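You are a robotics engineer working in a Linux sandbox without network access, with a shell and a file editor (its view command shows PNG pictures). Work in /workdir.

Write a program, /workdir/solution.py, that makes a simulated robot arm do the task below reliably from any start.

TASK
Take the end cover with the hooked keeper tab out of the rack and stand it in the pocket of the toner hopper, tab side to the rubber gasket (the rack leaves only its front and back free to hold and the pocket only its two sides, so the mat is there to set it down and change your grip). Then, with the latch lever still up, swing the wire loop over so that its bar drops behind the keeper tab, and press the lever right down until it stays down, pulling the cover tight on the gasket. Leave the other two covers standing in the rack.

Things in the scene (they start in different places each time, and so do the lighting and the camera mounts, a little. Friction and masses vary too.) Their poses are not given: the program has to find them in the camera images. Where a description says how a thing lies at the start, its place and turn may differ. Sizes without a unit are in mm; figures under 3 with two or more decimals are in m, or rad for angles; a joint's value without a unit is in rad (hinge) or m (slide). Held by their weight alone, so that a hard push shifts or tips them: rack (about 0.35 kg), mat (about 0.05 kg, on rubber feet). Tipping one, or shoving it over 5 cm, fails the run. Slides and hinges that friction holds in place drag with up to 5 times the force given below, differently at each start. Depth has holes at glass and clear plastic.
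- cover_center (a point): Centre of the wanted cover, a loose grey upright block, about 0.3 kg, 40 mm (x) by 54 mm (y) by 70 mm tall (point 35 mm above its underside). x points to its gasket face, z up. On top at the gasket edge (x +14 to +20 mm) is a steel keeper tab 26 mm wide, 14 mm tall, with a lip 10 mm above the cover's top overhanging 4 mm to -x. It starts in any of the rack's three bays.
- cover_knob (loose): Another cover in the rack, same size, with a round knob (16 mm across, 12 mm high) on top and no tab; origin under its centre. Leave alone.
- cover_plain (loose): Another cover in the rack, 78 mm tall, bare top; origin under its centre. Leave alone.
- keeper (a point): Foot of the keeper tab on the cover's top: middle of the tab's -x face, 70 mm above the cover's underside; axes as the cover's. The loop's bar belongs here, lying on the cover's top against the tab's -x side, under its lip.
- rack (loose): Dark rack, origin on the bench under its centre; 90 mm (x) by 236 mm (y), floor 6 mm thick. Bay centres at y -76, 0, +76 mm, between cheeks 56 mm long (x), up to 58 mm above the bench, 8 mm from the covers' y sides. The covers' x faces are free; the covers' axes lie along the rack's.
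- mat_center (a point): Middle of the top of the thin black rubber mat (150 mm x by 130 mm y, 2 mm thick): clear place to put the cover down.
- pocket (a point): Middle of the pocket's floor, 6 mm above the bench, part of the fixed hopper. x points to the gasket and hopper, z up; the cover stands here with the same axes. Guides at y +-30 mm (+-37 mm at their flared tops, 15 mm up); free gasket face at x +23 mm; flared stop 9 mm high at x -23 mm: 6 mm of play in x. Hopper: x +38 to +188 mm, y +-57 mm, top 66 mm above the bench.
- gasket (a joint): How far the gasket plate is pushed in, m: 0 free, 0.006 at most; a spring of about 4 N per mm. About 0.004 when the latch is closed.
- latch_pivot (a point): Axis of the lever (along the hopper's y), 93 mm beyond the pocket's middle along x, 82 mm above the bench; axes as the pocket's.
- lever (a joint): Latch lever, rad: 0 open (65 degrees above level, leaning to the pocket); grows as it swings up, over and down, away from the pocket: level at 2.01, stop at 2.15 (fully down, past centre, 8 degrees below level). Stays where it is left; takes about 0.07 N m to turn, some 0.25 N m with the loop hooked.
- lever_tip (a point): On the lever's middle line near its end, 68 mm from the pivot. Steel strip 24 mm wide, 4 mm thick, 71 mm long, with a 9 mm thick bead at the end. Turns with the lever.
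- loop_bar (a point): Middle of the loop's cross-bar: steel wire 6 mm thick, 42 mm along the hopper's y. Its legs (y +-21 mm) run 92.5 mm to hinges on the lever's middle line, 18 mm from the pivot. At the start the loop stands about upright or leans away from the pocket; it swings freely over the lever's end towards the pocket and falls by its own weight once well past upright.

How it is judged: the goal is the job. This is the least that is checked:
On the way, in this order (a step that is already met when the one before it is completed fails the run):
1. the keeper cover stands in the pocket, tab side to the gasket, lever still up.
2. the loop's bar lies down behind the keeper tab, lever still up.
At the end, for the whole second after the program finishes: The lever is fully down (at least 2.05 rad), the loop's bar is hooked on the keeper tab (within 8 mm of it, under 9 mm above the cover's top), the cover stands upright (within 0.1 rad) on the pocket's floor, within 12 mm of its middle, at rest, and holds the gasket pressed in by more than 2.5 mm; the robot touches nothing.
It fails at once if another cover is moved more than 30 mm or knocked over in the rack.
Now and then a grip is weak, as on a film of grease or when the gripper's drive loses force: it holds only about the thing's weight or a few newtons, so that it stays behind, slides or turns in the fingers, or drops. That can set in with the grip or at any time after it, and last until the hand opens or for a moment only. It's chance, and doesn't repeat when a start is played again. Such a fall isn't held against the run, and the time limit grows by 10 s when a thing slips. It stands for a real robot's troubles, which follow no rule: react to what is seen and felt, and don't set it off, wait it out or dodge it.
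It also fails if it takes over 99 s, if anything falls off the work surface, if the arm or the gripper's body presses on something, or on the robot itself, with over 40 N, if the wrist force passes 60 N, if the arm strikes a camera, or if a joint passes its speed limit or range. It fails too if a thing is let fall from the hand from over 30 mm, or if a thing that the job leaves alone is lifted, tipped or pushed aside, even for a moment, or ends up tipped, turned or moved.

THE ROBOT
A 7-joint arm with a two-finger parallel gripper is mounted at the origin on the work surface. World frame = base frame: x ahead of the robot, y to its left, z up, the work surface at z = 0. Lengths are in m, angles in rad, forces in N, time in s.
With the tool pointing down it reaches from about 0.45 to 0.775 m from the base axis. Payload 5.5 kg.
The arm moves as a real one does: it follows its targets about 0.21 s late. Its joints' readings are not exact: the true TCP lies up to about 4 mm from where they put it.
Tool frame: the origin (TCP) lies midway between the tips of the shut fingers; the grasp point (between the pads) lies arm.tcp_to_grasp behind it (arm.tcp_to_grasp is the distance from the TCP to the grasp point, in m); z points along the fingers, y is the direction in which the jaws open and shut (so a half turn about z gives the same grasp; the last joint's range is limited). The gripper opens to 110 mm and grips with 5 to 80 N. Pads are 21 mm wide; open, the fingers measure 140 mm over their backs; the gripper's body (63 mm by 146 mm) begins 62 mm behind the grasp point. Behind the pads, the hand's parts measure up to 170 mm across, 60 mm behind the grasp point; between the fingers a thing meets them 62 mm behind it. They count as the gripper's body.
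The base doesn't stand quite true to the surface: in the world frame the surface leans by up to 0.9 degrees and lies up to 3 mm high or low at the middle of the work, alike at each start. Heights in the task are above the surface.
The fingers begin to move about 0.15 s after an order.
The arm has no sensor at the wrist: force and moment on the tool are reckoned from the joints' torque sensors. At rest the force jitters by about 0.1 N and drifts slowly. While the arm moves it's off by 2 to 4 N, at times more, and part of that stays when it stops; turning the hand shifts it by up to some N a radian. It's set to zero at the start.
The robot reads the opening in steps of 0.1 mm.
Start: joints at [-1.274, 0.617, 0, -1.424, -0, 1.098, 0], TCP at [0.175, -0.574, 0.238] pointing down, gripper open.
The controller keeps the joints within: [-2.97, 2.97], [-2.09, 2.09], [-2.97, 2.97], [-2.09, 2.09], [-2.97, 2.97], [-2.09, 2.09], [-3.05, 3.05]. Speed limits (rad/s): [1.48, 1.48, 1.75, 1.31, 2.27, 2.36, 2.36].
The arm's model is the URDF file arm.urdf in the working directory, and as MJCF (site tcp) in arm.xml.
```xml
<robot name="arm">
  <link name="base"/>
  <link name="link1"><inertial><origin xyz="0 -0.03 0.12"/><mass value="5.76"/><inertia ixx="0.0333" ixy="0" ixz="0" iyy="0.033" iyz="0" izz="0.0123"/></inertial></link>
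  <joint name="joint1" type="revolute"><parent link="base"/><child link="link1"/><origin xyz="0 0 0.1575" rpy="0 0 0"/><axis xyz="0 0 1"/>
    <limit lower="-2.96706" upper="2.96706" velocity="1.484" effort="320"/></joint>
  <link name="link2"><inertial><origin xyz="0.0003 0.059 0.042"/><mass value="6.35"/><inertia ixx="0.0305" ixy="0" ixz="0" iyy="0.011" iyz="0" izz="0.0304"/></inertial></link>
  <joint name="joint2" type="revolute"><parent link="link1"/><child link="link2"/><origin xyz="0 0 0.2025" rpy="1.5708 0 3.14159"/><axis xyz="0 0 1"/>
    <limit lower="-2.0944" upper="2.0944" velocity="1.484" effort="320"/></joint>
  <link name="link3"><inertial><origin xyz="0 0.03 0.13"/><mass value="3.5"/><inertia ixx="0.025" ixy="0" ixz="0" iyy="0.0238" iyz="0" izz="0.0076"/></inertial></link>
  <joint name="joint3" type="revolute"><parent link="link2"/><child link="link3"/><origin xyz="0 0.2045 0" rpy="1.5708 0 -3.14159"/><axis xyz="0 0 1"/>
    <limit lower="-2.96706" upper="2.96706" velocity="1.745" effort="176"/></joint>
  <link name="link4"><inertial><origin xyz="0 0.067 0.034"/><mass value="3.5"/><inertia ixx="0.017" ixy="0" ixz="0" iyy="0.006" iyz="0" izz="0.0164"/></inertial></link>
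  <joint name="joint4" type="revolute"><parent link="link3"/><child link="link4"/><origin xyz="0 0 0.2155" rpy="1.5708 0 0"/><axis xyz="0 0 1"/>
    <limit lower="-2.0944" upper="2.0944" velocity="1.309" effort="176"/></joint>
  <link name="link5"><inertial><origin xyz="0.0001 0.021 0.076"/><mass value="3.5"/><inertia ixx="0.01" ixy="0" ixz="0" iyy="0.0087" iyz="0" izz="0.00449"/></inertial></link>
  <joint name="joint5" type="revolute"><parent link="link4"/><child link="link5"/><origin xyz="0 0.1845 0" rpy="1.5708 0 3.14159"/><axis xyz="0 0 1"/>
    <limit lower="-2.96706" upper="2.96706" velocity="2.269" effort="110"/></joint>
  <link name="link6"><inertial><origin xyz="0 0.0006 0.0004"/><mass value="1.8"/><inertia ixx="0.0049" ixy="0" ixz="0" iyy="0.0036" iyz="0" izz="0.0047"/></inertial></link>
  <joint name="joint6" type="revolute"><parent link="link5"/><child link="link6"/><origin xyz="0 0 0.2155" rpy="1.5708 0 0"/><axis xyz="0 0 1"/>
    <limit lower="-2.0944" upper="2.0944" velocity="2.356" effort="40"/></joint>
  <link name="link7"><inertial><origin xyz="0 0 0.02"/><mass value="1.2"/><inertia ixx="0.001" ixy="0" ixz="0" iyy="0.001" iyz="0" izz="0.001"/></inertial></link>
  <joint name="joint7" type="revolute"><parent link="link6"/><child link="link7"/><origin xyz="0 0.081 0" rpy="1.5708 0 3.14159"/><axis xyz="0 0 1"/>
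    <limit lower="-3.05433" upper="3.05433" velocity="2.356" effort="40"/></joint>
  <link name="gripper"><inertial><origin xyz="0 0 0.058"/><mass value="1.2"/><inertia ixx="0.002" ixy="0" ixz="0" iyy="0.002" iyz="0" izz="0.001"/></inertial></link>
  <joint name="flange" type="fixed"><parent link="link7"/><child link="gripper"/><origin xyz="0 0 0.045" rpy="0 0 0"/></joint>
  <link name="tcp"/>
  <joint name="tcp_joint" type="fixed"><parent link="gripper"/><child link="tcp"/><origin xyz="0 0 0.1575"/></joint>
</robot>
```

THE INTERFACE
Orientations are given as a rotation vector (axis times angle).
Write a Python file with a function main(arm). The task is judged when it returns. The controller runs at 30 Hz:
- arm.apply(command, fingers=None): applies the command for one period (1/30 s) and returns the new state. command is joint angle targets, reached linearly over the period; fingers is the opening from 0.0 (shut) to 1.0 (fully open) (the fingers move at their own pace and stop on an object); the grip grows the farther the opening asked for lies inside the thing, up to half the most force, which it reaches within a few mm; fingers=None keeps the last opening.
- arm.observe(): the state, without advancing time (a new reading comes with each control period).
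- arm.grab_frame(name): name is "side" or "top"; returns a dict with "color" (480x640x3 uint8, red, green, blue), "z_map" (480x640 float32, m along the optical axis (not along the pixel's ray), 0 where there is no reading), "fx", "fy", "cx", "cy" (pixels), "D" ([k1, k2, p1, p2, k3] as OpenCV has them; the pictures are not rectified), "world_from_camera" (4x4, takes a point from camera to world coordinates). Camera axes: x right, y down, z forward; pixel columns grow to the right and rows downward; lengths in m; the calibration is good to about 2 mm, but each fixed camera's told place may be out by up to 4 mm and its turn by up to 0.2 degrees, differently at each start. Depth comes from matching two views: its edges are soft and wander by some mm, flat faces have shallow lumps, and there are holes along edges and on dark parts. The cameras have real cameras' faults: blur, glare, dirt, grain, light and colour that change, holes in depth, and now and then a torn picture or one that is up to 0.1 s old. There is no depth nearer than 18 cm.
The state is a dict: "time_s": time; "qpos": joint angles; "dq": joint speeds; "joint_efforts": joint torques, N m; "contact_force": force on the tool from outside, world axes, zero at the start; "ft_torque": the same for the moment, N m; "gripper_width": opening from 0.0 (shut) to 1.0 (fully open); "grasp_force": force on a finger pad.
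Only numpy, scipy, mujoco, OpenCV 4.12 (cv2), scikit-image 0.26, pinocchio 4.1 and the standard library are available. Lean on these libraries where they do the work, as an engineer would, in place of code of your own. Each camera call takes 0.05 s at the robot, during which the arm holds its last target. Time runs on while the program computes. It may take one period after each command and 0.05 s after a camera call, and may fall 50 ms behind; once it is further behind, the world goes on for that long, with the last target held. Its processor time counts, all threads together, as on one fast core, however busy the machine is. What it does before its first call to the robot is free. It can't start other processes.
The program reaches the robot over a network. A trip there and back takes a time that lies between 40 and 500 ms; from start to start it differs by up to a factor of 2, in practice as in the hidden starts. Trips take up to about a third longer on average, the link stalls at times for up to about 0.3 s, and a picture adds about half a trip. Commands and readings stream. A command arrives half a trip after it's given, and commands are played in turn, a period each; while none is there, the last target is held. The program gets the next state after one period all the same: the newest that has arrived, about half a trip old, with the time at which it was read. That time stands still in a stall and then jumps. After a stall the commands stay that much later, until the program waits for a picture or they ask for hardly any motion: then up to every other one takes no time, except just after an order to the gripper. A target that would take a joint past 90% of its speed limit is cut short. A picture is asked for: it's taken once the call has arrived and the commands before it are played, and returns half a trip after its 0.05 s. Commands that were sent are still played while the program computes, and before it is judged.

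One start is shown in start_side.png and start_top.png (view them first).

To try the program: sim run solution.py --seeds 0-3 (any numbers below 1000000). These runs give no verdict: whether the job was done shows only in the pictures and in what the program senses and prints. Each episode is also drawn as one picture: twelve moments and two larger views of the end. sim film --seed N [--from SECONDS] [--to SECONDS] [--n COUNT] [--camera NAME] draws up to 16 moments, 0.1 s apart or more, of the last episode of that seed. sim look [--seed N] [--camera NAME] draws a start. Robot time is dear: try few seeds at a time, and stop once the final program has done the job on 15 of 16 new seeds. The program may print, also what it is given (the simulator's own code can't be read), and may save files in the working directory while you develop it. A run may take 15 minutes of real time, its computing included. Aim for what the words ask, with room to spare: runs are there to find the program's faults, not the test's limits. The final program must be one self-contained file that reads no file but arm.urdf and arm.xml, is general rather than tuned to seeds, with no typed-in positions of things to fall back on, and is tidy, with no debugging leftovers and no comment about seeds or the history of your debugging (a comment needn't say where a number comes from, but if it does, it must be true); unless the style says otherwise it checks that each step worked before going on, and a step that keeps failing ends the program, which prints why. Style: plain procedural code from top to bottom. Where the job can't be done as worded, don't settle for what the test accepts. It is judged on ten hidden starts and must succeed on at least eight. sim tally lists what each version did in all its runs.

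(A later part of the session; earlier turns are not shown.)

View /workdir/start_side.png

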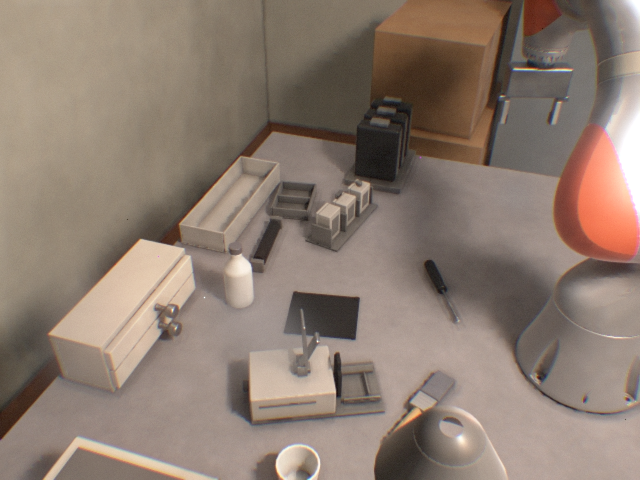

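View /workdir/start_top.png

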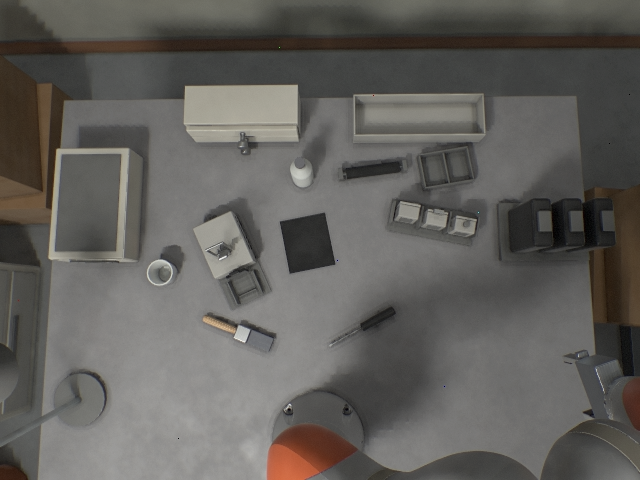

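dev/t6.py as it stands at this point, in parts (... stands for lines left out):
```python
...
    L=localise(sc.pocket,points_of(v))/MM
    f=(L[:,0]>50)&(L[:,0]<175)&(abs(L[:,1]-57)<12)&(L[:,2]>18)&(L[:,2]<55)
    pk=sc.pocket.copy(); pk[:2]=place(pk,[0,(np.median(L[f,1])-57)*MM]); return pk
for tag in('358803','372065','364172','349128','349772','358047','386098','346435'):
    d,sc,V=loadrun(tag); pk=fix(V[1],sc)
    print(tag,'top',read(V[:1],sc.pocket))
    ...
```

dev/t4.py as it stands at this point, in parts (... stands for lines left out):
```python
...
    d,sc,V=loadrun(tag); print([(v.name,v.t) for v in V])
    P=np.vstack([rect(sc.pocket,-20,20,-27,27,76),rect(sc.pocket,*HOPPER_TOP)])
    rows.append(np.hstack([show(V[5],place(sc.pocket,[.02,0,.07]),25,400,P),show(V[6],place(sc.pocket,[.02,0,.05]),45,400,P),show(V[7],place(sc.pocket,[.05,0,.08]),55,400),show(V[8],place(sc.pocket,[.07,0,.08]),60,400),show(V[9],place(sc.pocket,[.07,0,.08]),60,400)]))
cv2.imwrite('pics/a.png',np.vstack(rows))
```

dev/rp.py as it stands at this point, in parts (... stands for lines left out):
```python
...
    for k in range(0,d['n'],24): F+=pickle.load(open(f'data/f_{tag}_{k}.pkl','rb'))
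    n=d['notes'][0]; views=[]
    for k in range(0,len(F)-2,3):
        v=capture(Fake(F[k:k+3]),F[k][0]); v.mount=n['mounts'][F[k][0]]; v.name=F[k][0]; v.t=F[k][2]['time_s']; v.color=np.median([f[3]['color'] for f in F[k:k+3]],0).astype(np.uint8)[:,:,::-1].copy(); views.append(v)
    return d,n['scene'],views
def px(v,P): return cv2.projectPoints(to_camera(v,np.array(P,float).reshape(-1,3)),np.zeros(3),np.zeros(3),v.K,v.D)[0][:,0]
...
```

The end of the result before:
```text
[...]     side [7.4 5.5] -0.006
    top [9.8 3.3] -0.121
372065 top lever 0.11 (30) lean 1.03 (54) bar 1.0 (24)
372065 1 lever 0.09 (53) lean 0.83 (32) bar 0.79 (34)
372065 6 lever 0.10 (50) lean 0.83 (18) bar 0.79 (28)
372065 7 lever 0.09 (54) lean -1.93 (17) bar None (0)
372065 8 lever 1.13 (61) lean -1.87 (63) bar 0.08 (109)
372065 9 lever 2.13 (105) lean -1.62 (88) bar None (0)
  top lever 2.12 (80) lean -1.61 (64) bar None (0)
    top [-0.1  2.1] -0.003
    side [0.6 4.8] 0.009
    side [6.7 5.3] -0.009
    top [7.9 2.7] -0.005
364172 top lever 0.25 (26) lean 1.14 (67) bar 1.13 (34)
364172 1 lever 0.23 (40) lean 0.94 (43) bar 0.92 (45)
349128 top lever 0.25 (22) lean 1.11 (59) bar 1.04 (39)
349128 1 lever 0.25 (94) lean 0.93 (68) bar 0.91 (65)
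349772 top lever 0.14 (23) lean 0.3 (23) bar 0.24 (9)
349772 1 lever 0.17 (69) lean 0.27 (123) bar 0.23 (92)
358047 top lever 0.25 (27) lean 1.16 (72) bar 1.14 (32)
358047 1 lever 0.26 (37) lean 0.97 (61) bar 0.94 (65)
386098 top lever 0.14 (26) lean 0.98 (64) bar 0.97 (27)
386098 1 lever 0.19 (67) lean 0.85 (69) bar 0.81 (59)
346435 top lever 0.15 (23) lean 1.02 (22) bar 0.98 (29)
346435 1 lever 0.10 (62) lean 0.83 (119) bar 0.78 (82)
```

```bash
cd /workdir; cat > dev/t7.py <<'E'
from rp import *
exec(open('dev/t6.py').read().split("for tag in")[0])
ims=[]
for tag,lv,les in(('364172',.24,(.92,1.13)),('372065',.1,(.8,1.0)),('349772',.15,(.23,.3))):
    d,sc,V=loadrun(tag); pk=fix(V[1],sc)
    for v,p in((V[0],sc.pocket),(V[1],pk)):
        P=[(x,y,z) for le in les for x,z in on_loop(lv,le,np.arange(0,93,4.6)*MM) for y in(-.021,.021)]+[(x,y,z) for x,z in on_lever(lv,np.arange(0,71,4)*MM) for y in(-.012,.012)]
        ims.append(show(v,place(p,[.11,0,.12]),35 if v.name=='top' else 55,600,place(p,P)))
cv2.imwrite('pics/a.png',np.vstack([np.hstack(ims[::2]),np.hstack(ims[1::2])]))
E
python dev/t7.py
```

View /workdir/pics/a.png

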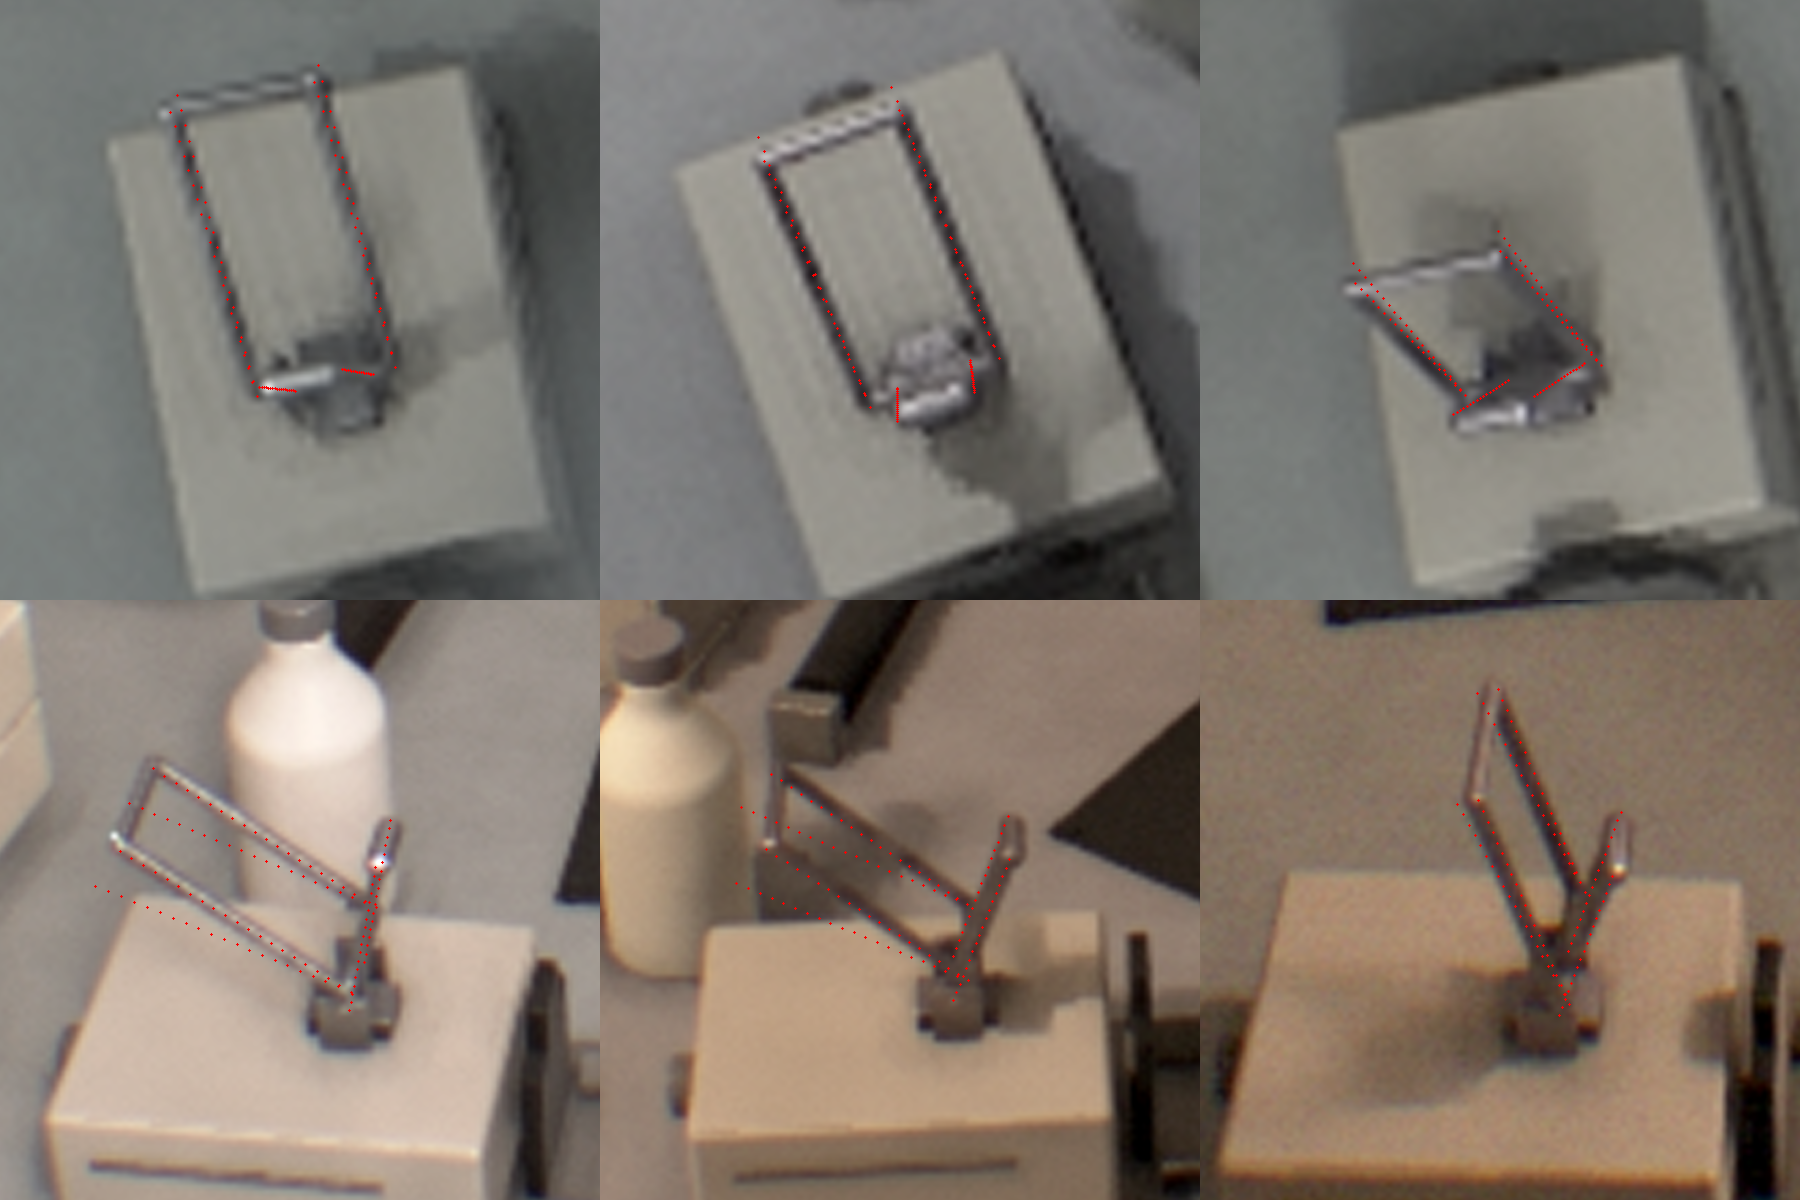

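```bash
cd /workdir; python - <<'E'
s=open('solution.py').read()
def between(a,b,new):
    global s
    i=s.index(a); j=s.index(b,i) if b else len(s)
    s=s[:i]+new+s[j:]
s=s.replace("""SQUEEZE = 1.5 * MM
SETTLE = 0.5
""","""SQUEEZE = 0.2 * MM       # order inside the gripped width: about 13 N, so the cover slides before it jams
SETTLE = 0.5             # the arm's lag and the network's delay
INNER_REACH, OUTER_REACH = 0.425, 0.77
""")
s=s.replace("""MAT_TOP = 2 * MM
""","""MAT_TOP = 2 * MM
# The cover's (length, width, height) as it stands, lies on a side, or lies on its front or back.
STANDING, ON_SIDE, ON_FACE = (40, 54, 70), (70, 40, 54), (70, 54, 40)
GASKET_X, GASKET_RATE = 3 * MM, 4 / MM      # where the cover's middle is as it meets the gasket
""")
s=s.replace("grey=grey.astype(np.float32), depth=depth, cloud=cloud,\n                           mount","grey=grey.astype(np.float32), cloud=cloud,\n                           mount")
s=s.replace('''def sample(view, image, points, order=1):
    """An image's values where the points appear in it."""
    pixels = cv2.projectPoints(to_camera(view, points), np.zeros(3), np.zeros(3), view.K, view.D)[0][:, 0]
    return ndimage.map_coordinates(image, pixels.T[::-1], order=order, mode='nearest')
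''','''def sample(view, image, points):
    """An image's values where the points appear in it."""
    seen = (points - view.mount[:3, 3]) @ view.mount[:3, :3]
    pixels = cv2.projectPoints(seen, np.zeros(3), np.zeros(3), view.K, view.D)[0][:, 0]
    return ndimage.map_coordinates(image, pixels.T[::-1], order=1, mode='nearest')
''')
between("def to_camera","def sample","")
s=s.replace("return SimpleNamespace(frame=keeper, base=FLOOR, standing=True)","return SimpleNamespace(frame=keeper, size=STANDING, base=FLOOR)")
between("def survey","# ---------------------------------------------------------------- moving",'''def find_pocket(top, side):
    """The pocket's frame as the side camera sees it. Shifts the top camera's mount to agree."""
    rough, misfit = match(height_map(top), HOPPER, 2 * np.pi, 2 * CELL)
    if misfit > 25 * MM:
        raise GiveUp('the hopper is not to be seen')
    from_top = fit_outline(top, rough, HOPPER_TOP)
    from_side = fit_outline(side, from_top, HOPPER_TOP)
    # Along the line of sight the outline is weak, so y comes from the depth of the near wall.
    x, y, z = localise(from_side, points_of(side)).T / MM
    near = np.sign(localise(from_side, side.mount[:2, 3])[1]) * HOPPER_TOP[3]
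    wall = (x > 50) & (x < 175) & (abs(y - near) < 12) & (z > 18) & (z < 55)
    if wall.sum() < 100:
        raise GiveUp('the side camera does not see the hopper')
    middle = np.array([np.mean(HOPPER_TOP[:2]), 0]) * MM
    centre = place(from_side, middle + [0, (np.median(y[wall]) - near) * MM])
    top.mount[:2, 3] += centre - place(from_top, middle)
    yaw = (from_top[2] + from_side[2]) / 2
    return np.r_[centre - rot2(yaw) @ middle, yaw]


def survey(bot):
    """Level both cameras and find everything on the bench."""
    top, side = capture(bot.arm, 'top'), capture(bot.arm, 'side')
    bot.bench = levelling((bench_plane(top) + bench_plane(side)) / 2)
    level(top, bot.bench)
    level(side, bot.bench)
    pocket = find_pocket(top, side)
    bot.mounts = dict(top=top.mount, side=side.mount)

    heights = height_map(top)
    rack, misfit = match(heights, RACK, np.pi, 2 * CELL)
    if misfit > 30 * MM:
        raise GiveUp('the rack is not to be seen')
    cover = find_keeper_in_rack(top, rack)
    rack[2] = cover.frame[2]
    mat = find_mat(top, heights)

    # What is left without the keeper cover stays put, and has to be kept clear of.
    x, y = abs(localise(cover.frame, map_points()).T.reshape(2, *MAP_SHAPE))
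    heights[(x < 35 * MM) & (y < 33 * MM)] = FLOOR
    obstacles = cv2.dilate(cv2.medianBlur(heights, 3), cv2.getStructuringElement(cv2.MORPH_ELLIPSE, (7, 7)))
    print('DBG pocket', pocket.round(3), 'rack', rack.round(3), round(misfit, 3), 'cover', cover.frame.round(3), 'mat', mat.round(3))
    return SimpleNamespace(pocket=pocket, rack=rack, mat=mat, heights=heights, obstacles=obstacles), cover


def find_cover(top, scene, expected):
    """The keeper cover, standing or lying: what is new around the frame where it is expected.

    The frame's x points to the tab's edge if it stands, and to its top end if it lies.
    """
    heights = height_map(top)
    close = np.linalg.norm(map_points() - expected[:2], axis=1).reshape(MAP_SHAPE) < 0.2
    new = close & (heights > np.maximum(scene.heights + 12 * MM, 28 * MM)) & (heights < 0.11)
    labels, count = ndimage.label(ndimage.binary_opening(new, np.ones((7, 7))))
    if not count:
        return None
    blob = labels == 1 + np.argmax(np.bincount(labels.ravel())[1:])
    height = np.median(heights[ndimage.binary_erosion(blob, iterations=3)])
    lid = ndimage.binary_dilation(blob, iterations=2) & new & (heights > height - 12 * MM)
    corner = np.maximum(np.round(ndimage.center_of_mass(blob)).astype(int) - 24, 0)
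    patch = 90 * MM * lid[corner[0]:corner[0] + 49, corner[1]:corner[1] + 49]
    fits = []
    for size in (STANDING, ON_SIDE, ON_FACE):
        base = height - size[2] * MM
        if -6 * MM < base < 25 * MM:
            face = (-size[0] / 2, size[0] / 2, -size[1] / 2, size[1] / 2, height / MM)
            frame, misfit = match(patch, [face[:4] + (90,)], np.pi, CELL, MAP_ORIGIN + CELL * corner)
            fits.append((misfit + max(base - FLOOR, 0) / 2, size, base, face, frame))
    print('DBG fits', [(round(f[0] / MM, 1), f[1]) for f in fits], round(height / MM, 1))
    if not fits or min(fits)[0] > 50 * MM:
        return None
    _, size, base, face, frame = min(fits)
    frame = fit_outline(top, frame, face)

    points = points_of(top)
    points = points[np.linalg.norm(points[:, :2] - frame[:2], axis=1) < 70 * MM]
    ends = [frame, frame + [0, 0, np.pi]]
    if size == STANDING:
        signs = [tab_height(points, end) for end in ends]
    else:
        signs = [tab_jut(points, end, base) for end in ends]
    if abs(signs[0] - signs[1]) < 4 * MM:
        # No tab shows. A cover that toppled on its front hides it, and its top end lies the way the tab faced.
        signs = [np.cos(end[2] - expected[2]) for end in ends]
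    frame = ends[np.argmax(signs)]
    print('DBG cover', frame.round(3), size, 'base %.1f' % (base / MM), np.round(signs, 4), 'in pocket', (localise(scene.pocket, frame[:2]) / MM).round(1), wrap(frame[2] - scene.pocket[2]).round(3))
    return SimpleNamespace(frame=frame, size=size, base=base)


def tab_jut(points, frame, base):
    """How far something at the tab's height juts out from the +x end of a lying cover."""
    x, y, z = localise(frame, points - [0, 0, base]).T / MM
    x = x[(x > 25) & (x < 56) & (abs(y) < 20) & (z > 28)]
    return MM * (np.sort(x)[-6] - 35) if len(x) > 6 else 0


def commonest(angles):
    if len(angles) < 10:
        raise Trouble('the latch is not to be seen')
    alike = abs(angles[:, None] - angles) < 0.11
    return np.median(angles[alike[alike.sum(axis=1).argmax()]])


def read_latch(bot, scene):
    """The lever's angle and the loop's lean, from the side camera's points above the hopper."""
    x, y, z = localise(scene.pocket, points_of(look(bot, 'side'))).T
    above = (abs(y) < 27 * MM) & (x > 42 * MM) & (x < 0.2) & (z > 71 * MM) & (z < 0.2)
    x, y, z = x[above], abs(y[above]), z[above]
    dx, dz = x - PIVOT[0], z - PIVOT[1]
    strip = (y < 11 * MM) & (abs(np.hypot(dx, dz) - 57 * MM) < 15 * MM)
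    lever = commonest(LEVER_OPEN - np.arctan2(dz[strip], dx[strip]))
    dx, dz = (np.c_[x, z] - on_lever(lever, HINGE_RADIUS)).T
    radius = np.hypot(dx, dz)
    wire = ((y > 15 * MM) | (radius > 80 * MM)) & (radius > 25 * MM) & (radius < 0.1) & (z > 75 * MM)
    lean = commonest(np.arctan2(dx[wire], dz[wire]))
    print('DBG latch', round(bot.state['time_s'], 1), round(lever, 2), round(lean, 2), strip.sum(), wire.sum())
    return lever, lean


''')
between("def joint_path","def hand_yaw",'''def joint_path(bot, poses, q):
    path = [q]
    for pose in poses[1:]:
        path.append(inverse(bot, pose, path[-1]))
        if abs(path[-1] - path[-2]).max() > 0.4:
            raise Trouble('the way leads through a singular posture')
    return np.array(path)


''')
between("def hand_yaw","def sweep",'''def twist(yaw, xy):
    """How far a yaw of the hand over xy turns the last joint from its middle."""
    return yaw - np.arctan2(xy[1], xy[0]) - np.pi


def hand_yaw(yaw, xy, period=2 * np.pi):
    """The equivalent yaw that twists the last joint least."""
    return yaw - period * np.round(twist(yaw, xy) / period)


''')
between("def step(","def move(",'''def step(bot, q, fingers=None):
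    bot.q = q
    bot.state = bot.arm.apply(q, fingers)


def wait(bot, seconds, fingers=None):
    for _ in range(round(seconds / DT)):
        step(bot, bot.q, fingers)


def force_at_rest(bot):
    wait(bot, SETTLE - 0.1)
    forces = []
    for _ in range(5):
        step(bot, bot.q)
        forces.append(bot.state['contact_force'])
    return np.mean(forces, axis=0)


def follow(bot, poses, speed, fingers=None):
    """Go smoothly through the poses. Stops if the hand runs into something or loses the cover."""
    path = joint_path(bot, poses, bot.q)
    times = np.maximum(np.linalg.norm(np.diff(poses[:, :3], axis=0), axis=1) / speed,
                       np.max(abs(np.diff(path, axis=0)) / (0.5 * SPEED_LIMIT), axis=1))
    times = np.r_[0, np.cumsum(times + 1e-6)]
    s = np.linspace(0, 1, round((times[-1] + 0.3) / DT))[1:]
    course = CubicSpline(times, np.c_[path, poses])(times[-1] * s * s * (3 - 2 * s))
    before = bot.state['contact_force']
    for k, row in enumerate(course):
        bot.pose = row[7:]
        step(bot, row[:7], fingers)
        if np.linalg.norm(bot.state['contact_force'] - before) > 32:
            for row in course[max(k - 12, 0):k][::-1]:
                bot.pose = row[7:]
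                step(bot, row[:7])
            raise Trouble('the hand ran into something')
        if bot.held and bot.state['grasp_force'] < 0.2:
            raise Trouble('the cover slipped out of the fingers')


def feel(bot, shift, speed, limit):
    """Creep along shift until pushed back with the force limit.

    Returns where the grasp point then was and stays there, or None if nothing was met.
    """
    rest = force_at_rest(bot)
    length = np.linalg.norm(shift)
    for pose in np.linspace(bot.pose, bot.pose + np.r_[shift, 0, 0], int(length / speed / DT) + 2)[1:]:
        bot.pose = pose
        step(bot, inverse(bot, pose, bot.q))
        if (rest - bot.state['contact_force']) @ shift / length > limit:
            point = forward(bot, bot.state['qpos'])[0]
            move(bot, np.r_[point, pose[3:]])
            return point
    return None


''')
s=s.replace("hand_yaw(np.arctan2(sight[1], sight[0]) + np.pi / 4, xy, np.pi / 2)","hand_yaw(np.arctan2(sight[1], sight[0]) + np.pi / 4, xy, np.pi / 2)")
between("def park","def calibrate",'''def park(bot, xy, aside=0.65):
    """Swing aside so that both cameras see the place xy."""
    azimuth = max(np.arctan2(xy[1], xy[0]) - aside, -1.25)
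    turned = azimuth - np.arctan2(bot.pose[1], bot.pose[0])
    travel(bot, rot2(azimuth) @ [0.48, 0], bot.pose[3] + turned)


''')
between("# ---------------------------------------------------------------- handling",None,'''# ---------------------------------------------------------------- handling the cover

def hand_points(opening):
    """Points on the fingers, the gripper's body and the wrist, in the tool frame."""
    across = np.outer([-1, 1], opening / MM / 2 + np.array([0, 7, 15])).ravel()
    fingers = grid([-10, 0, 10], across, [12.5, -10, -30])
    body = grid(np.linspace(-31, 31, 5), np.linspace(-80, 80, 11), [-57])
    flanks = grid([-31, 31], np.linspace(-73, 73, 9), [-85, -110, -135])
    wrist = [(r * np.cos(a), r * np.sin(a), z) for r, z in ((52, -160), (58, -200), (70, -240), (72, -290))
             for a in np.linspace(0, 2 * np.pi, 12, endpoint=False)]
    return MM * np.vstack([fingers, body, flanks, wrist])


def cover_points(cover, pose):
    """Points of the cover, in the frame of a tool that grips it at this pose."""
    length, width, height = np.array(cover.size) * MM
    block = grid(np.linspace(-length, length, 6) / 2, np.linspace(-width, width, 5) / 2,
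                 cover.base + np.array([0, height]))
    return (place(cover.frame, block) - pose[:3]) @ tool_axes(pose)


def clearance(scene, poses, points):
    """For each pose, the least height of the tool's points over what is on the bench."""
    poses = np.atleast_2d(poses)
    at = points @ tool_axes(poses).transpose(0, 2, 1) + poses[:, None, :3]
    ij = np.clip(to_cell(at[..., :2]), 0, np.array(MAP_SHAPE) - 1)
    return np.min(at[..., 2] - scene.obstacles[ij[..., 0], ij[..., 1]], axis=1)


def low_route(scene, start, goal, load):
    """A way for the held cover that stays low and goes round things where it can, and its cost."""
    points = np.vstack([hand_points(54 * MM), load])
    routes = []
    for bulge in np.arange(-6, 5) * 25 * MM:
        poses = sweep(start, goal, bulge)
        radius = np.hypot(*poses[3:-3, :2].T)
        if bulge and (radius.min() < INNER_REACH or radius.max() > OUTER_REACH):
            continue
        needed = poses[:, 2] + 12 * MM - clearance(scene, poses, points)
        poses[:, 2] = ndimage.uniform_filter1d(ndimage.maximum_filter1d(needed, 9), 7)
        length = np.linalg.norm(np.diff(poses[:, :3], axis=0), axis=1).sum()
        routes.append((poses, length + 5 * poses[:, 2].max() + 15 * poses[:, 2].mean()))
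    return min(routes, key=lambda route: route[1])


def grip(bot, cover, pose, width):
    """Come down round the cover, square it with a firm squeeze, and ease to a light hold."""
    opening = width + 2 * GRIP_GAP
    travel(bot, pose[:2], pose[3], opening / STROKE)
    move(bot, pose + [0, 0, 55 * MM, 0, 0])
    move(bot, pose, 0.12)
    wait(bot, 0.2)
    for gap in np.linspace(opening, 34 * MM, round((opening - 34 * MM) / (2 * MM))):
        step(bot, bot.q, gap / STROKE)
    wait(bot, SETTLE + 0.1)
    gripped, force = bot.state['gripper_width'] * STROKE, bot.state['grasp_force']
    print('DBG grip', round(bot.state['time_s'], 1), round(gripped / MM, 2), round(force, 1))
    if abs(gripped - width) > 3 * MM or force < 5:
        raise Trouble(f'no sound grip: {force:.0f} N at {gripped / MM:.0f} mm')
    step(bot, bot.q, (gripped - SQUEEZE) / STROKE)
    bot.held = SimpleNamespace(load=cover_points(cover, pose), yaw=cover.frame[2] - pose[3])


def lift(bot, z):
    """Raise the gripped cover and check that its weight came with the hand."""
    before = force_at_rest(bot)
    sq = bot.state['grasp_force']
    z = max(z, bot.pose[2] + 12 * MM)
    move_z(bot, z + 3 * MM, 0.08)
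    move_z(bot, z)          # both readings follow a downward move, so the joints' friction cancels
    weight = (before - force_at_rest(bot))[2]
    print('DBG weight', round(weight, 2), 'squeeze', round(sq, 1))
    if weight < 1:
        raise Trouble('the cover stayed behind')


def carry(bot, route, speed):
    route = route.copy()
    route[:, 2] += (bot.pose[2] - route[0, 2]) * np.clip(np.linspace(1, -2, len(route)), 0, 1)
    print('DBG route', (route[::4, 2] / MM - 42).round())
    follow(bot, route, speed)


def set_down(bot, z):
    """Lower the grasp point to z, or until the cover lands, and open the fingers."""
    if z < bot.pose[2]:
        print('DBG set down', feel(bot, [0, 0, z - bot.pose[2]], 20 * MM, 8), round(bot.state['time_s'], 1))
    wait(bot, 0.25)
    print('DBG   force', bot.state['contact_force'].round(1), round(bot.state['grasp_force'], 1))
    release(bot)


def release(bot):
    if bot.held:
        bot.expected = np.r_[bot.pose[:2], bot.pose[3] + bot.held.yaw]
    bot.held = None
    opening = bot.state['gripper_width'] * STROKE
    for gap in np.linspace(opening, opening + 2 * GRIP_GAP, 10):
        step(bot, bot.q, min(gap / STROKE, 1))
    wait(bot, 0.3)


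def let_go(bot, scene):
    """After trouble: put the cover down if it is still between the fingers, and open them."""
    wait(bot, 0.3)
    if bot.held and bot.state['grasp_force'] > 0.2:
        holding, bot.held = bot.held, None
        drop = min(clearance(scene, bot.pose, holding.load)[0] + 3 * MM,
                   clearance(scene, bot.pose, hand_points(54 * MM))[0] - 2 * MM)
        bot.held = holding
        set_down(bot, bot.pose[2] - drop)
    else:
        release(bot)


def upright_grip(bot, cover, across, goal):
    """Poses for gripping a standing cover and for bringing it to the goal frame, with the least turning."""
    options = []
    for offset in (across, across + np.pi):
        start, end = hand_yaw(cover.frame[2] + offset, cover.frame), hand_yaw(goal[2] + offset, goal)
        strained = max(abs(twist(start, cover.frame)), abs(twist(end, goal))) > 2.9
        options.append((strained, abs(start - end) + abs(start - bot.pose[3]) / 2, start, end))
    _, _, start, end = min(options)
    return np.r_[cover.frame[:2], cover.base + GRIP_Z, start, 0], np.r_[goal[:2], GRIP_Z, end, 0]


def has_room(scene, pose, width):
    return clearance(scene, pose, hand_points(width + 2 * GRIP_GAP))[0] > 2 * MM


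def in_rack(scene, xy):
    return np.all(abs(localise(scene.rack, xy)) < [60 * MM, 120 * MM])


def cover_to_mat(bot, scene, cover):
    """Hold the cover by its front and back, draw it out of the rack and stand it on the mat."""
    pose, goal = upright_grip(bot, cover, np.pi / 2, np.r_[scene.mat[:2], scene.pocket[2]])
    if not has_room(scene, pose, 40 * MM):
        raise GiveUp('the cover stands where the fingers have no room')
    load = cover_points(cover, pose)
    starts = [pose]
    if in_rack(scene, pose[:2]):
        bay = localise(scene.rack, pose[:2])[1]
        starts = [np.r_[place(scene.rack, [x, bay]), pose[2:]] for x in (-85 * MM, 85 * MM)]
        starts = [start for start in starts if INNER_REACH < np.hypot(*start[:2]) < OUTER_REACH]
    route, _ = min((low_route(scene, start, goal, load) for start in starts), key=lambda r: r[1])
    grip(bot, cover, pose, 40 * MM)
    lift(bot, route[0, 2])
    follow(bot, np.linspace(bot.pose, np.r_[route[0, :2], bot.pose[2:]], 12), 0.1)
    carry(bot, route, 0.16)
    set_down(bot, MAT_TOP + GRIP_Z + 0.7 * MM)


def cover_to_pocket(bot, scene, cover):
    """Hold the cover by its sides, feel for the gasket with it and stand it in the pocket."""
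    pose, goal = upright_grip(bot, cover, 0, scene.pocket)
    over = FLOOR + GRIP_Z + 22 * MM
    grip(bot, cover, pose, 54 * MM)
    if np.linalg.norm(pose[:2] - goal[:2]) > 30 * MM:
        goal[:2] = place(scene.pocket, [-25 * MM, 0])
        route, _ = low_route(scene, pose, goal, bot.held.load)
        lift(bot, route[0, 2])
        carry(bot, route, 0.14)
    else:
        lift(bot, over)
    move(bot, np.r_[place(scene.pocket, [-5 * MM, 0, over]), goal[3:]], 0.06)
    inwards = np.r_[rot2(scene.pocket[2])[:, 0], 0]
    push = 6
    touch = feel(bot, inwards * 17 * MM, 6 * MM, push)
    if touch is not None:
        print('DBG gasket', (localise(scene.pocket, touch)[0] - push / GASKET_RATE) / MM)
        move(bot, np.r_[touch - inwards * (push / GASKET_RATE + 1.5 * MM), goal[3:]])
    else:
        print('DBG no gasket')
    set_down(bot, FLOOR + GRIP_Z + 0.7 * MM)


def plan_stand_up(bot, scene, cover):
    """Poses that grip a lying cover with the hand leaning to its top end and turn it upright over the mat."""
    width = cover.size[1] * MM
    point = place(cover.frame, [GRIP_Z - 35 * MM, 0, cover.base + max(cover.size[2] / 2, 26) * MM])
    for tilt in np.radians([45, 32, 58, 20]):
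        options = []
        for way in (1, -1):
            pose = np.r_[point, hand_yaw(cover.frame[2] + np.pi * (way < 0), point), way * tilt]
            for turn in np.radians(np.arange(-180, 181, 30)):
                goal = np.r_[scene.mat[:2], MAT_TOP + GRIP_Z, pose[3] + turn, way * (tilt - np.pi / 2)]
                if has_room(scene, pose, width) and clearance(scene, goal, hand_points(STROKE))[0] > 12 * MM:
                    options.append((abs(turn) + abs(twist(pose[3], point)) + abs(twist(goal[3], goal)), pose, goal))
        for _, pose, goal in sorted(options, key=lambda option: option[0])[:12]:
            route, _ = low_route(scene, pose, goal, cover_points(cover, pose))
            before, after = (np.r_[p[:2], TRAVEL_Z, p[3], 0] for p in (pose, goal))
            raised = pose + [0, 0, 55 * MM, 0, 0]
            legs = [sweep(bot.pose, before), sweep(before, raised), sweep(raised, pose), route,
                    sweep(route[-1], goal), sweep(goal, goal + [0, 0, 70 * MM, 0, 0]),
                    sweep(goal + [0, 0, 70 * MM, 0, 0], after)]
            try:
                joint_path(bot, np.vstack([leg[::2] for leg in legs]), bot.q)
            except Trouble:
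                continue
            return pose, route
    raise GiveUp('the cover lies where the hand cannot stand it up')


def stand_up(bot, scene, cover):
    pose, route = plan_stand_up(bot, scene, cover)
    print('DBG stand up', pose.round(2), route[-1].round(2), round(bot.state['time_s'], 1))
    grip(bot, cover, pose, cover.size[1] * MM)
    lift(bot, route[0, 2])
    carry(bot, route, 0.12)
    set_down(bot, MAT_TOP + GRIP_Z + 2 * MM)


def locate_cover(bot, scene):
    for aside in (0.65, 1.3, 2.5):
        park(bot, bot.expected, aside)
        cover = find_cover(look(bot, 'top'), scene, bot.expected)
        if cover:
            bot.expected = cover.frame
            return cover
    raise GiveUp('the cover is not to be seen')


def is_seated(scene, cover):
    x, y = localise(scene.pocket, cover.frame[:2])
    return (cover.size == STANDING and abs(cover.base - FLOOR) < 4 * MM and abs(y) < 6 * MM
            and -5 * MM < x < 7 * MM and abs(wrap(cover.frame[2] - scene.pocket[2])) < 0.2)


def seat_cover(bot, scene, cover):
    """Take the cover one stage on from wherever it is seen, until it stands in the pocket."""
    for _ in range(7):
        try:
            if cover.size != STANDING:
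                stand_up(bot, scene, cover)
            elif (in_rack(scene, cover.frame[:2])
                  or not has_room(scene, upright_grip(bot, cover, 0, scene.pocket)[0], 54 * MM)):
                cover_to_mat(bot, scene, cover)
            else:
                cover_to_pocket(bot, scene, cover)
        except Trouble as trouble:
            print(f'Trying again: {trouble}.')
            let_go(bot, scene)
        cover = locate_cover(bot, scene)
        if is_seated(scene, cover):
            return
    raise GiveUp('the cover could not be stood in the pocket')


# ---------------------------------------------------------------- the latch

def tip_poses(bot, scene, xz):
    """Poses that put the middle of the shut fingertips at points (x, z) over the hopper's middle line."""
    yaws = hand_yaw(scene.pocket[2] + np.pi / 2, scene.pocket), hand_yaw(scene.pocket[2] - np.pi / 2, scene.pocket)
    yaw = min(yaws, key=lambda option: abs(option - bot.pose[3]))
    return np.array([np.r_[place(scene.pocket, [x, 0, z + bot.arm.tcp_to_grasp]), yaw, 0] for x, z in xz])


def stroke(bot, scene, tips, speed):
    """Come down from above to the first of the fingertips' points (x, z) and run through the rest."""
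    poses = tip_poses(bot, scene, tips)
    if np.linalg.norm(poses[0, :2] - bot.pose[:2]) > 40 * MM:
        travel(bot, poses[0, :2], poses[0, 3], 0.0)
    else:
        move(bot, np.r_[poses[0, :2], bot.pose[2], poses[0, 3:]], 0.12, 0.0)
    move(bot, poses[0], 0.15)
    follow(bot, poses, speed)


def swing_loop(bot, scene, lever, lean):
    """Push the bar from behind with the shut fingers until the loop falls on the cover."""
    leans = np.linspace(lean + 0.05, min(-0.75, lean - 0.5), 30)
    # While the loop leans far back the fingers rise faster than the bar, so that friction lifts it.
    depth = np.interp(leans, [0, 0.6, 1.0], [13 * MM, 17 * MM, 30 * MM])
    tips = np.array([on_loop(lever, a) for a in leans]) + np.c_[np.full(len(leans), WIRE + FINGER), -depth]
    tips = np.vstack([tips[0] + [12 * MM, 0], tips])
    bead = on_lever(lever, BEAD_RADIUS)
    over_bead = abs(tips[:, 0] - bead[0]) < FINGER + BEAD + 10 * MM
    tips[over_bead, 1] = np.maximum(tips[over_bead, 1], bead[1] + BEAD + 10 * MM)
    stroke(bot, scene, tips, 0.07)


def close_lever(bot, scene, lever):
    """Push the lever's bead over with the side of the shut fingers, then press it home with their tips."""
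    if lever < 0.9:
        angles = np.linspace(lever - 0.05, 1.15, 20)
        tips = np.array([on_lever(a, BEAD_RADIUS) for a in angles]) - [BEAD + FINGER, 0]
        tips[:, 1] -= np.interp(angles, [0.5, 1.15], [10 * MM, 5 * MM])
        stroke(bot, scene, np.vstack([tips[0] - [10 * MM, 0], tips]), 0.05)
        move(bot, tip_poses(bot, scene, [tips[-1] + [-5 * MM, 28 * MM]])[0], 0.12)
        lever = 1.1
    angles = np.linspace(min(lever, 2) - 0.1, LEVER_STOP - 0.08, 20)
    tips = np.array([on_lever(a, BEAD_RADIUS) for a in angles]) + [0, BEAD]
    tips[:, 0] += np.linspace(-3 * MM, 3 * MM, len(angles))
    stroke(bot, scene, np.vstack([tips[0] + [0, 8 * MM], tips]), 0.04)
    print('DBG stop', feel(bot, [0, 0, -11 * MM], 3 * MM, 13), round(bot.state['time_s'], 1))


def hook_loop(bot, scene):
    """Swing the loop over until it is seen lying on the cover. Returns the lever's angle."""
    for attempt in range(4):
        lever, lean = read_latch(bot, scene)
        if lever > 0.5:
            raise GiveUp('the lever is not up, so the loop cannot reach behind the tab')
        if lean < -1.7:
            return lever
        if attempt < 3:
            try:
                swing_loop(bot, scene, lever, lean)
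            except Trouble as trouble:
                print(f'Trying again: {trouble}.')
            move_z(bot, TRAVEL_Z)
    raise GiveUp('the loop does not drop behind the tab')


def latch(bot, scene, lever):
    """Close the lever until it is seen to stay down, and check that it has pulled the cover in."""
    for _ in range(3):
        try:
            close_lever(bot, scene, lever)
        except Trouble as trouble:
            print(f'Trying again: {trouble}.')
        park(bot, scene.pocket)
        lever, _ = read_latch(bot, scene)
        if lever > LEVER_STOP - 0.08:
            break
    else:
        raise GiveUp('the lever does not stay down')
    guess = np.r_[place(scene.pocket, [5 * MM, 0]), scene.pocket[2]]
    seen = [fit_outline(look(bot, name), guess, (-20, 20, -27, 27, 76)) for name in ('side', 'top')]
    print('DBG final', [(localise(scene.pocket, frame[:2]) / MM).round(1) for frame in seen])
    pressed = np.mean([localise(scene.pocket, frame[:2])[0] for frame in seen]) - GASKET_X
    if pressed < 2.5 * MM:
        raise GiveUp(f'the lever is down but the gasket is pressed in by only {pressed / MM:.1f} mm')
    print(f'Done: the lever is at {lever:.2f} rad and the gasket is pressed in by {pressed / MM:.1f} mm.')


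# ---------------------------------------------------------------- the job

def main(arm):
    state = arm.observe()
    bot = SimpleNamespace(arm=arm, state=state, q=np.array(state['qpos']), held=None)
    try:
        scene, cover = survey(bot)
        arm.notes.append(dict(scene=scene, mounts=bot.mounts, bench=bot.bench))  # DBG
        point, axes = forward(bot, bot.q)
        bot.pose = np.r_[point, hand_yaw(np.arctan2(axes[1, 0], axes[0, 0]), point), 0]
        bot.expected = cover.frame
        calibrate(bot, scene)
        seat_cover(bot, scene, cover)
        lever = hook_loop(bot, scene)
        latch(bot, scene, lever)
    except (GiveUp, Trouble) as reason:
        print(f'Stopped: {reason}.')
''')
s=s.replace("SQUEEZE = 0.2","GRIP_GAP = 16 * MM       # between each open finger and the cover\nSQUEEZE = 0.2")
s=s.replace('''    if bot.pose[2] < TRAVEL_Z - 10 * MM:
        move_z(bot, TRAVEL_Z)
''','''    if abs(bot.pose[4]) > 0.01:
        move_z(bot, bot.pose[2] + 70 * MM)
    if bot.pose[2] < TRAVEL_Z - 10 * MM:
        move(bot, np.r_[bot.pose[:2], TRAVEL_Z, bot.pose[3], 0])
''')
s=s.replace('''        holding, bot.held = bot.held, None
        drop = min(clearance(scene, bot.pose, holding.load)[0] + 3 * MM,''','''        drop = min(clearance(scene, bot.pose, bot.held.load)[0] + 3 * MM,''').replace("        bot.held = holding\n","")
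open('solution.py','w').write(s)
E
sed -i 's/def loadrun/def to_camera(v,p): return (p-v.mount[:3,3])@v.mount[:3,:3]\ndef loadrun/; s/v.name=F\[k\]\[0\];/v.name=F[k][0]; v.depth=np.sort([f[3]["z_map"] for f in F[k:k+3]],0)[1];/' dev/rp.py
rm data/f_* data/r_*; bash dev/run.sh 8-11
```

```text
seed 8: ran (65.12 s, 2.12 s of it while the program computed)
  peaks (forces smoothed over 0.04 s; joint_speed as a share of its limit): {'wrist_N': 26.02, 'joint_speed': 0.67}
  printed:
    DBG pocket [0.47  0.253 0.554] rack [ 0.53  -0.28   6.231] 0.022 cover [ 0.522 -0.356  6.231] mat [ 0.46  -0.065  0.14 ]
    DBG hand [-2.97841484 -1.53752276  3.61948696]
    DBG grip 11.8 39.68 39.9
    DBG weight 3.54 squeeze 14.7
    DBG route [18. 18. 17. 20. 23. 23. 23.]
    DBG set down None 18.4
    DBG   force [ 6.3 11.2 -4.4] 14.7
    DBG fits [(np.float32(24.6), (40, 54, 70)), (np.float32(45.2), (70, 40, 54))] 72.7
    DBG cover [ 0.46  -0.065  0.557] (40, 54, 70) base 2.7 [0.0094 0.0004] in pocket [-175.2 -264.6] 0.004
    DBG grip 27.2 53.63 40.0
    DBG weight 3.93 squeeze 12.8
    DBG route [23. 23. 22. 22. 27. 31. 32.]
    DBG gasket 6.632135632535762
    DBG set down None 37.6
    DBG   force [ 7.5  4.2 -3.3] 12.8
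    DBG fits [(np.float32(22.5), (40, 54, 70)), (np.float32(41.4), (70, 40, 54))] 77.3
    DBG cover [0.472 0.256 0.539] (40, 54, 70) base 7.3 [ 0.0144 -0.0012] in pocket [3.4 2.2] -0.014
    DBG latch 41.9 0.13 0.77 114 180
    DBG latch 48.6 0.14 -1.91 122 71
    DBG stop [0.60929045 0.33874561 0.09072809] 58.5
    DBG latch 61.0 2.13 -1.61 174 136
    DBG final [array([8.5, 2.8]), array([8.3, 2.3])]
    Done: the lever is at 2.13 rad and the gasket is pressed in by 5.4 mm.
    LOG 380090
seed 9: ran (64.59 s, 2.09 s of it while the program computed)
  peaks (forces smoothed over 0.04 s; joint_speed as a share of its limit): {'wrist_N': 26.25, 'joint_speed': 0.67}
  printed:
    DBG pocket [0.441 0.271 0.553] rack [ 0.6   -0.34   0.178] 0.022 cover [ 0.602 -0.338  0.178] mat [0.425 0.065 3.002]
    DBG hand [ 0.68080689  1.63650227 -1.69877575]
    DBG grip 11.7 39.68 40.0
    DBG weight 4.89 squeeze 12.8
    DBG route [19. 19. 19. 20. 21. 21. 21.]
    DBG set down None 19.1
    DBG   force [-6.   0.4 -4.3] 12.8
    DBG fits [(np.float32(28.2), (40, 54, 70)), (np.float32(46.8), (70, 40, 54))] 73.3
    DBG cover [0.429 0.066 0.544] (40, 54, 70) base 3.3 [0.0112 0.0003] in pocket [-118.  -167.9] -0.009
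    DBG grip 27.9 53.63 39.9
    DBG weight 3.44 squeeze 14.1
    DBG route [21. 21. 21. 26. 30. 31. 31.]
    DBG gasket 6.115264508087541
    DBG set down None 37.4
    DBG   force [-2.3  4.  -4.9] 14.1
    DBG fits [(np.float32(26.2), (40, 54, 70)), (np.float32(44.6), (70, 40, 54))] 77.8
    DBG cover [0.444 0.274 0.569] (40, 54, 70) base 7.8 [0.0135 0.0018] in pocket [3.7 1.4] 0.015
    DBG latch 41.6 0.19 0.86 120 182
    DBG latch 48.4 0.19 -1.93 102 63
    DBG stop [0.58064188 0.35667161 0.09053653] 58.2
    DBG latch 60.6 2.11 -1.62 185 143
    DBG final [array([6.8, 4.3]), array([9.9, 1.2])]
    Done: the lever is at 2.11 rad and the gasket is pressed in by 5.3 mm.
    LOG 357188
seed 10: ran (62.87 s, 2.26 s of it while the program computed)
  peaks (forces smoothed over 0.04 s; joint_speed as a share of its limit): {'wrist_N': 23.61, 'joint_speed': 0.66}
  printed:
    DBG pocket [0.467 0.185 0.273] rack [ 0.54  -0.315  0.141] 0.021 cover [ 0.525 -0.238  0.141] mat [ 0.49  -0.005  3.072]
    DBG hand [-2.85118158  6.098036    3.27109342]
    DBG grip 11.4 39.68 40.0
    DBG weight 3.34 squeeze 12.7
    DBG route [19. 19. 19. 20. 21. 22. 22.]
    DBG set down None 17.9
    DBG   force [ 4.  -1.7 -3.8] 12.7
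    DBG fits [(np.float32(24.0), (40, 54, 70)), (np.float32(43.2), (70, 40, 54))] 72.4
    DBG cover [ 0.493 -0.006  0.279] (40, 54, 70) base 2.4 [0.0121 0.0007] in pocket [ -26.2 -190.3] 0.005
    DBG grip 26.7 53.63 40.0
    DBG weight 2.25 squeeze 12.9
    DBG route [22. 22. 24. 30. 32. 32. 32.]
    DBG gasket 5.588631964764879
    DBG set down None 36.2
    DBG   force [ 0.7 -4.3 -2.1] 12.9
    DBG fits [(np.float32(23.0), (40, 54, 70)), (np.float32(41.3), (70, 40, 54))] 76.0
    DBG cover [0.469 0.188 0.248] (40, 54, 70) base 6.0 [0.0119 0.0002] in pocket [3.3 2.9] -0.025
    DBG latch 40.5 0.05 0.73 59 141
    DBG latch 46.8 0.05 -1.94 69 47
    DBG stop [0.62426577 0.22865595 0.09161295] 56.5
    DBG latch 58.7 2.15 -1.62 120 98
    DBG final [array([7.1, 4.1]), array([8.8, 2.9])]
    Done: the lever is at 2.15 rad and the gasket is pressed in by 5.0 mm.
    LOG 384740
seed 11: ran (64.01 s, 2.22 s of it while the program computed)
  peaks (forces smoothed over 0.04 s; joint_speed as a share of its limit): {'wrist_N': 25.93, 'joint_speed': 0.65}
  printed:
    DBG pocket [0.551 0.09  0.214] rack [ 0.425 -0.365  6.121] 0.023 cover [ 0.417 -0.361  6.121] mat [ 0.61  -0.08   2.862]
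    DBG hand [2.66500096 1.40783906 3.29753448]
    DBG grip 11.2 39.68 39.9
    DBG weight 5.12 squeeze 14.2
    DBG route [18. 18. 17. 18. 19. 19. 19.]
    DBG set down None 18.0
    DBG   force [ 1.1 -1.6 -1.9] 14.2
    DBG fits [(np.float32(26.0), (40, 54, 70)), (np.float32(42.3), (70, 40, 54))] 71.9
    DBG cover [ 0.608 -0.08   0.219] (40, 54, 70) base 1.9 [0.0115 0.0008] in pocket [  19.6 -177.6] 0.005
    DBG grip 26.8 53.63 40.0
    DBG weight 4.83 squeeze 12.3
    DBG route [19. 19. 25. 32. 32. 33. 33.]
    DBG gasket 5.401127657200546
    DBG set down None 36.1
    DBG   force [ 1.7  1.8 -1.4] 12.3
    DBG fits [(np.float32(23.3), (40, 54, 70)), (np.float32(44.9), (70, 40, 54))] 76.8
    DBG cover [0.553 0.09  0.224] (40, 54, 70) base 6.8 [ 0.0133 -0.0012] in pocket [ 1.9 -0.1] 0.011
    DBG latch 40.5 0.15 0.85 28 51
    DBG latch 47.6 0.15 -1.94 33 29
    DBG stop [0.71139424 0.12441207 0.0913319 ] 57.2
    DBG latch 59.9 2.13 -1.62 103 96
    DBG final [array([8.9, 2. ]), array([ 7.7, -0.5])]
    Done: the lever is at 2.13 rad and the gasket is pressed in by 5.3 mm.
    LOG 356138
seed 8 drawn, picture: /workdir/pics/film_25_8.png
seed 9 drawn, picture: /workdir/pics/film_25_9.png
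seed 10 drawn, picture: /workdir/pics/film_25_10.png
seed 11 drawn, picture: /workdir/pics/film_25_11.png
4 run
```

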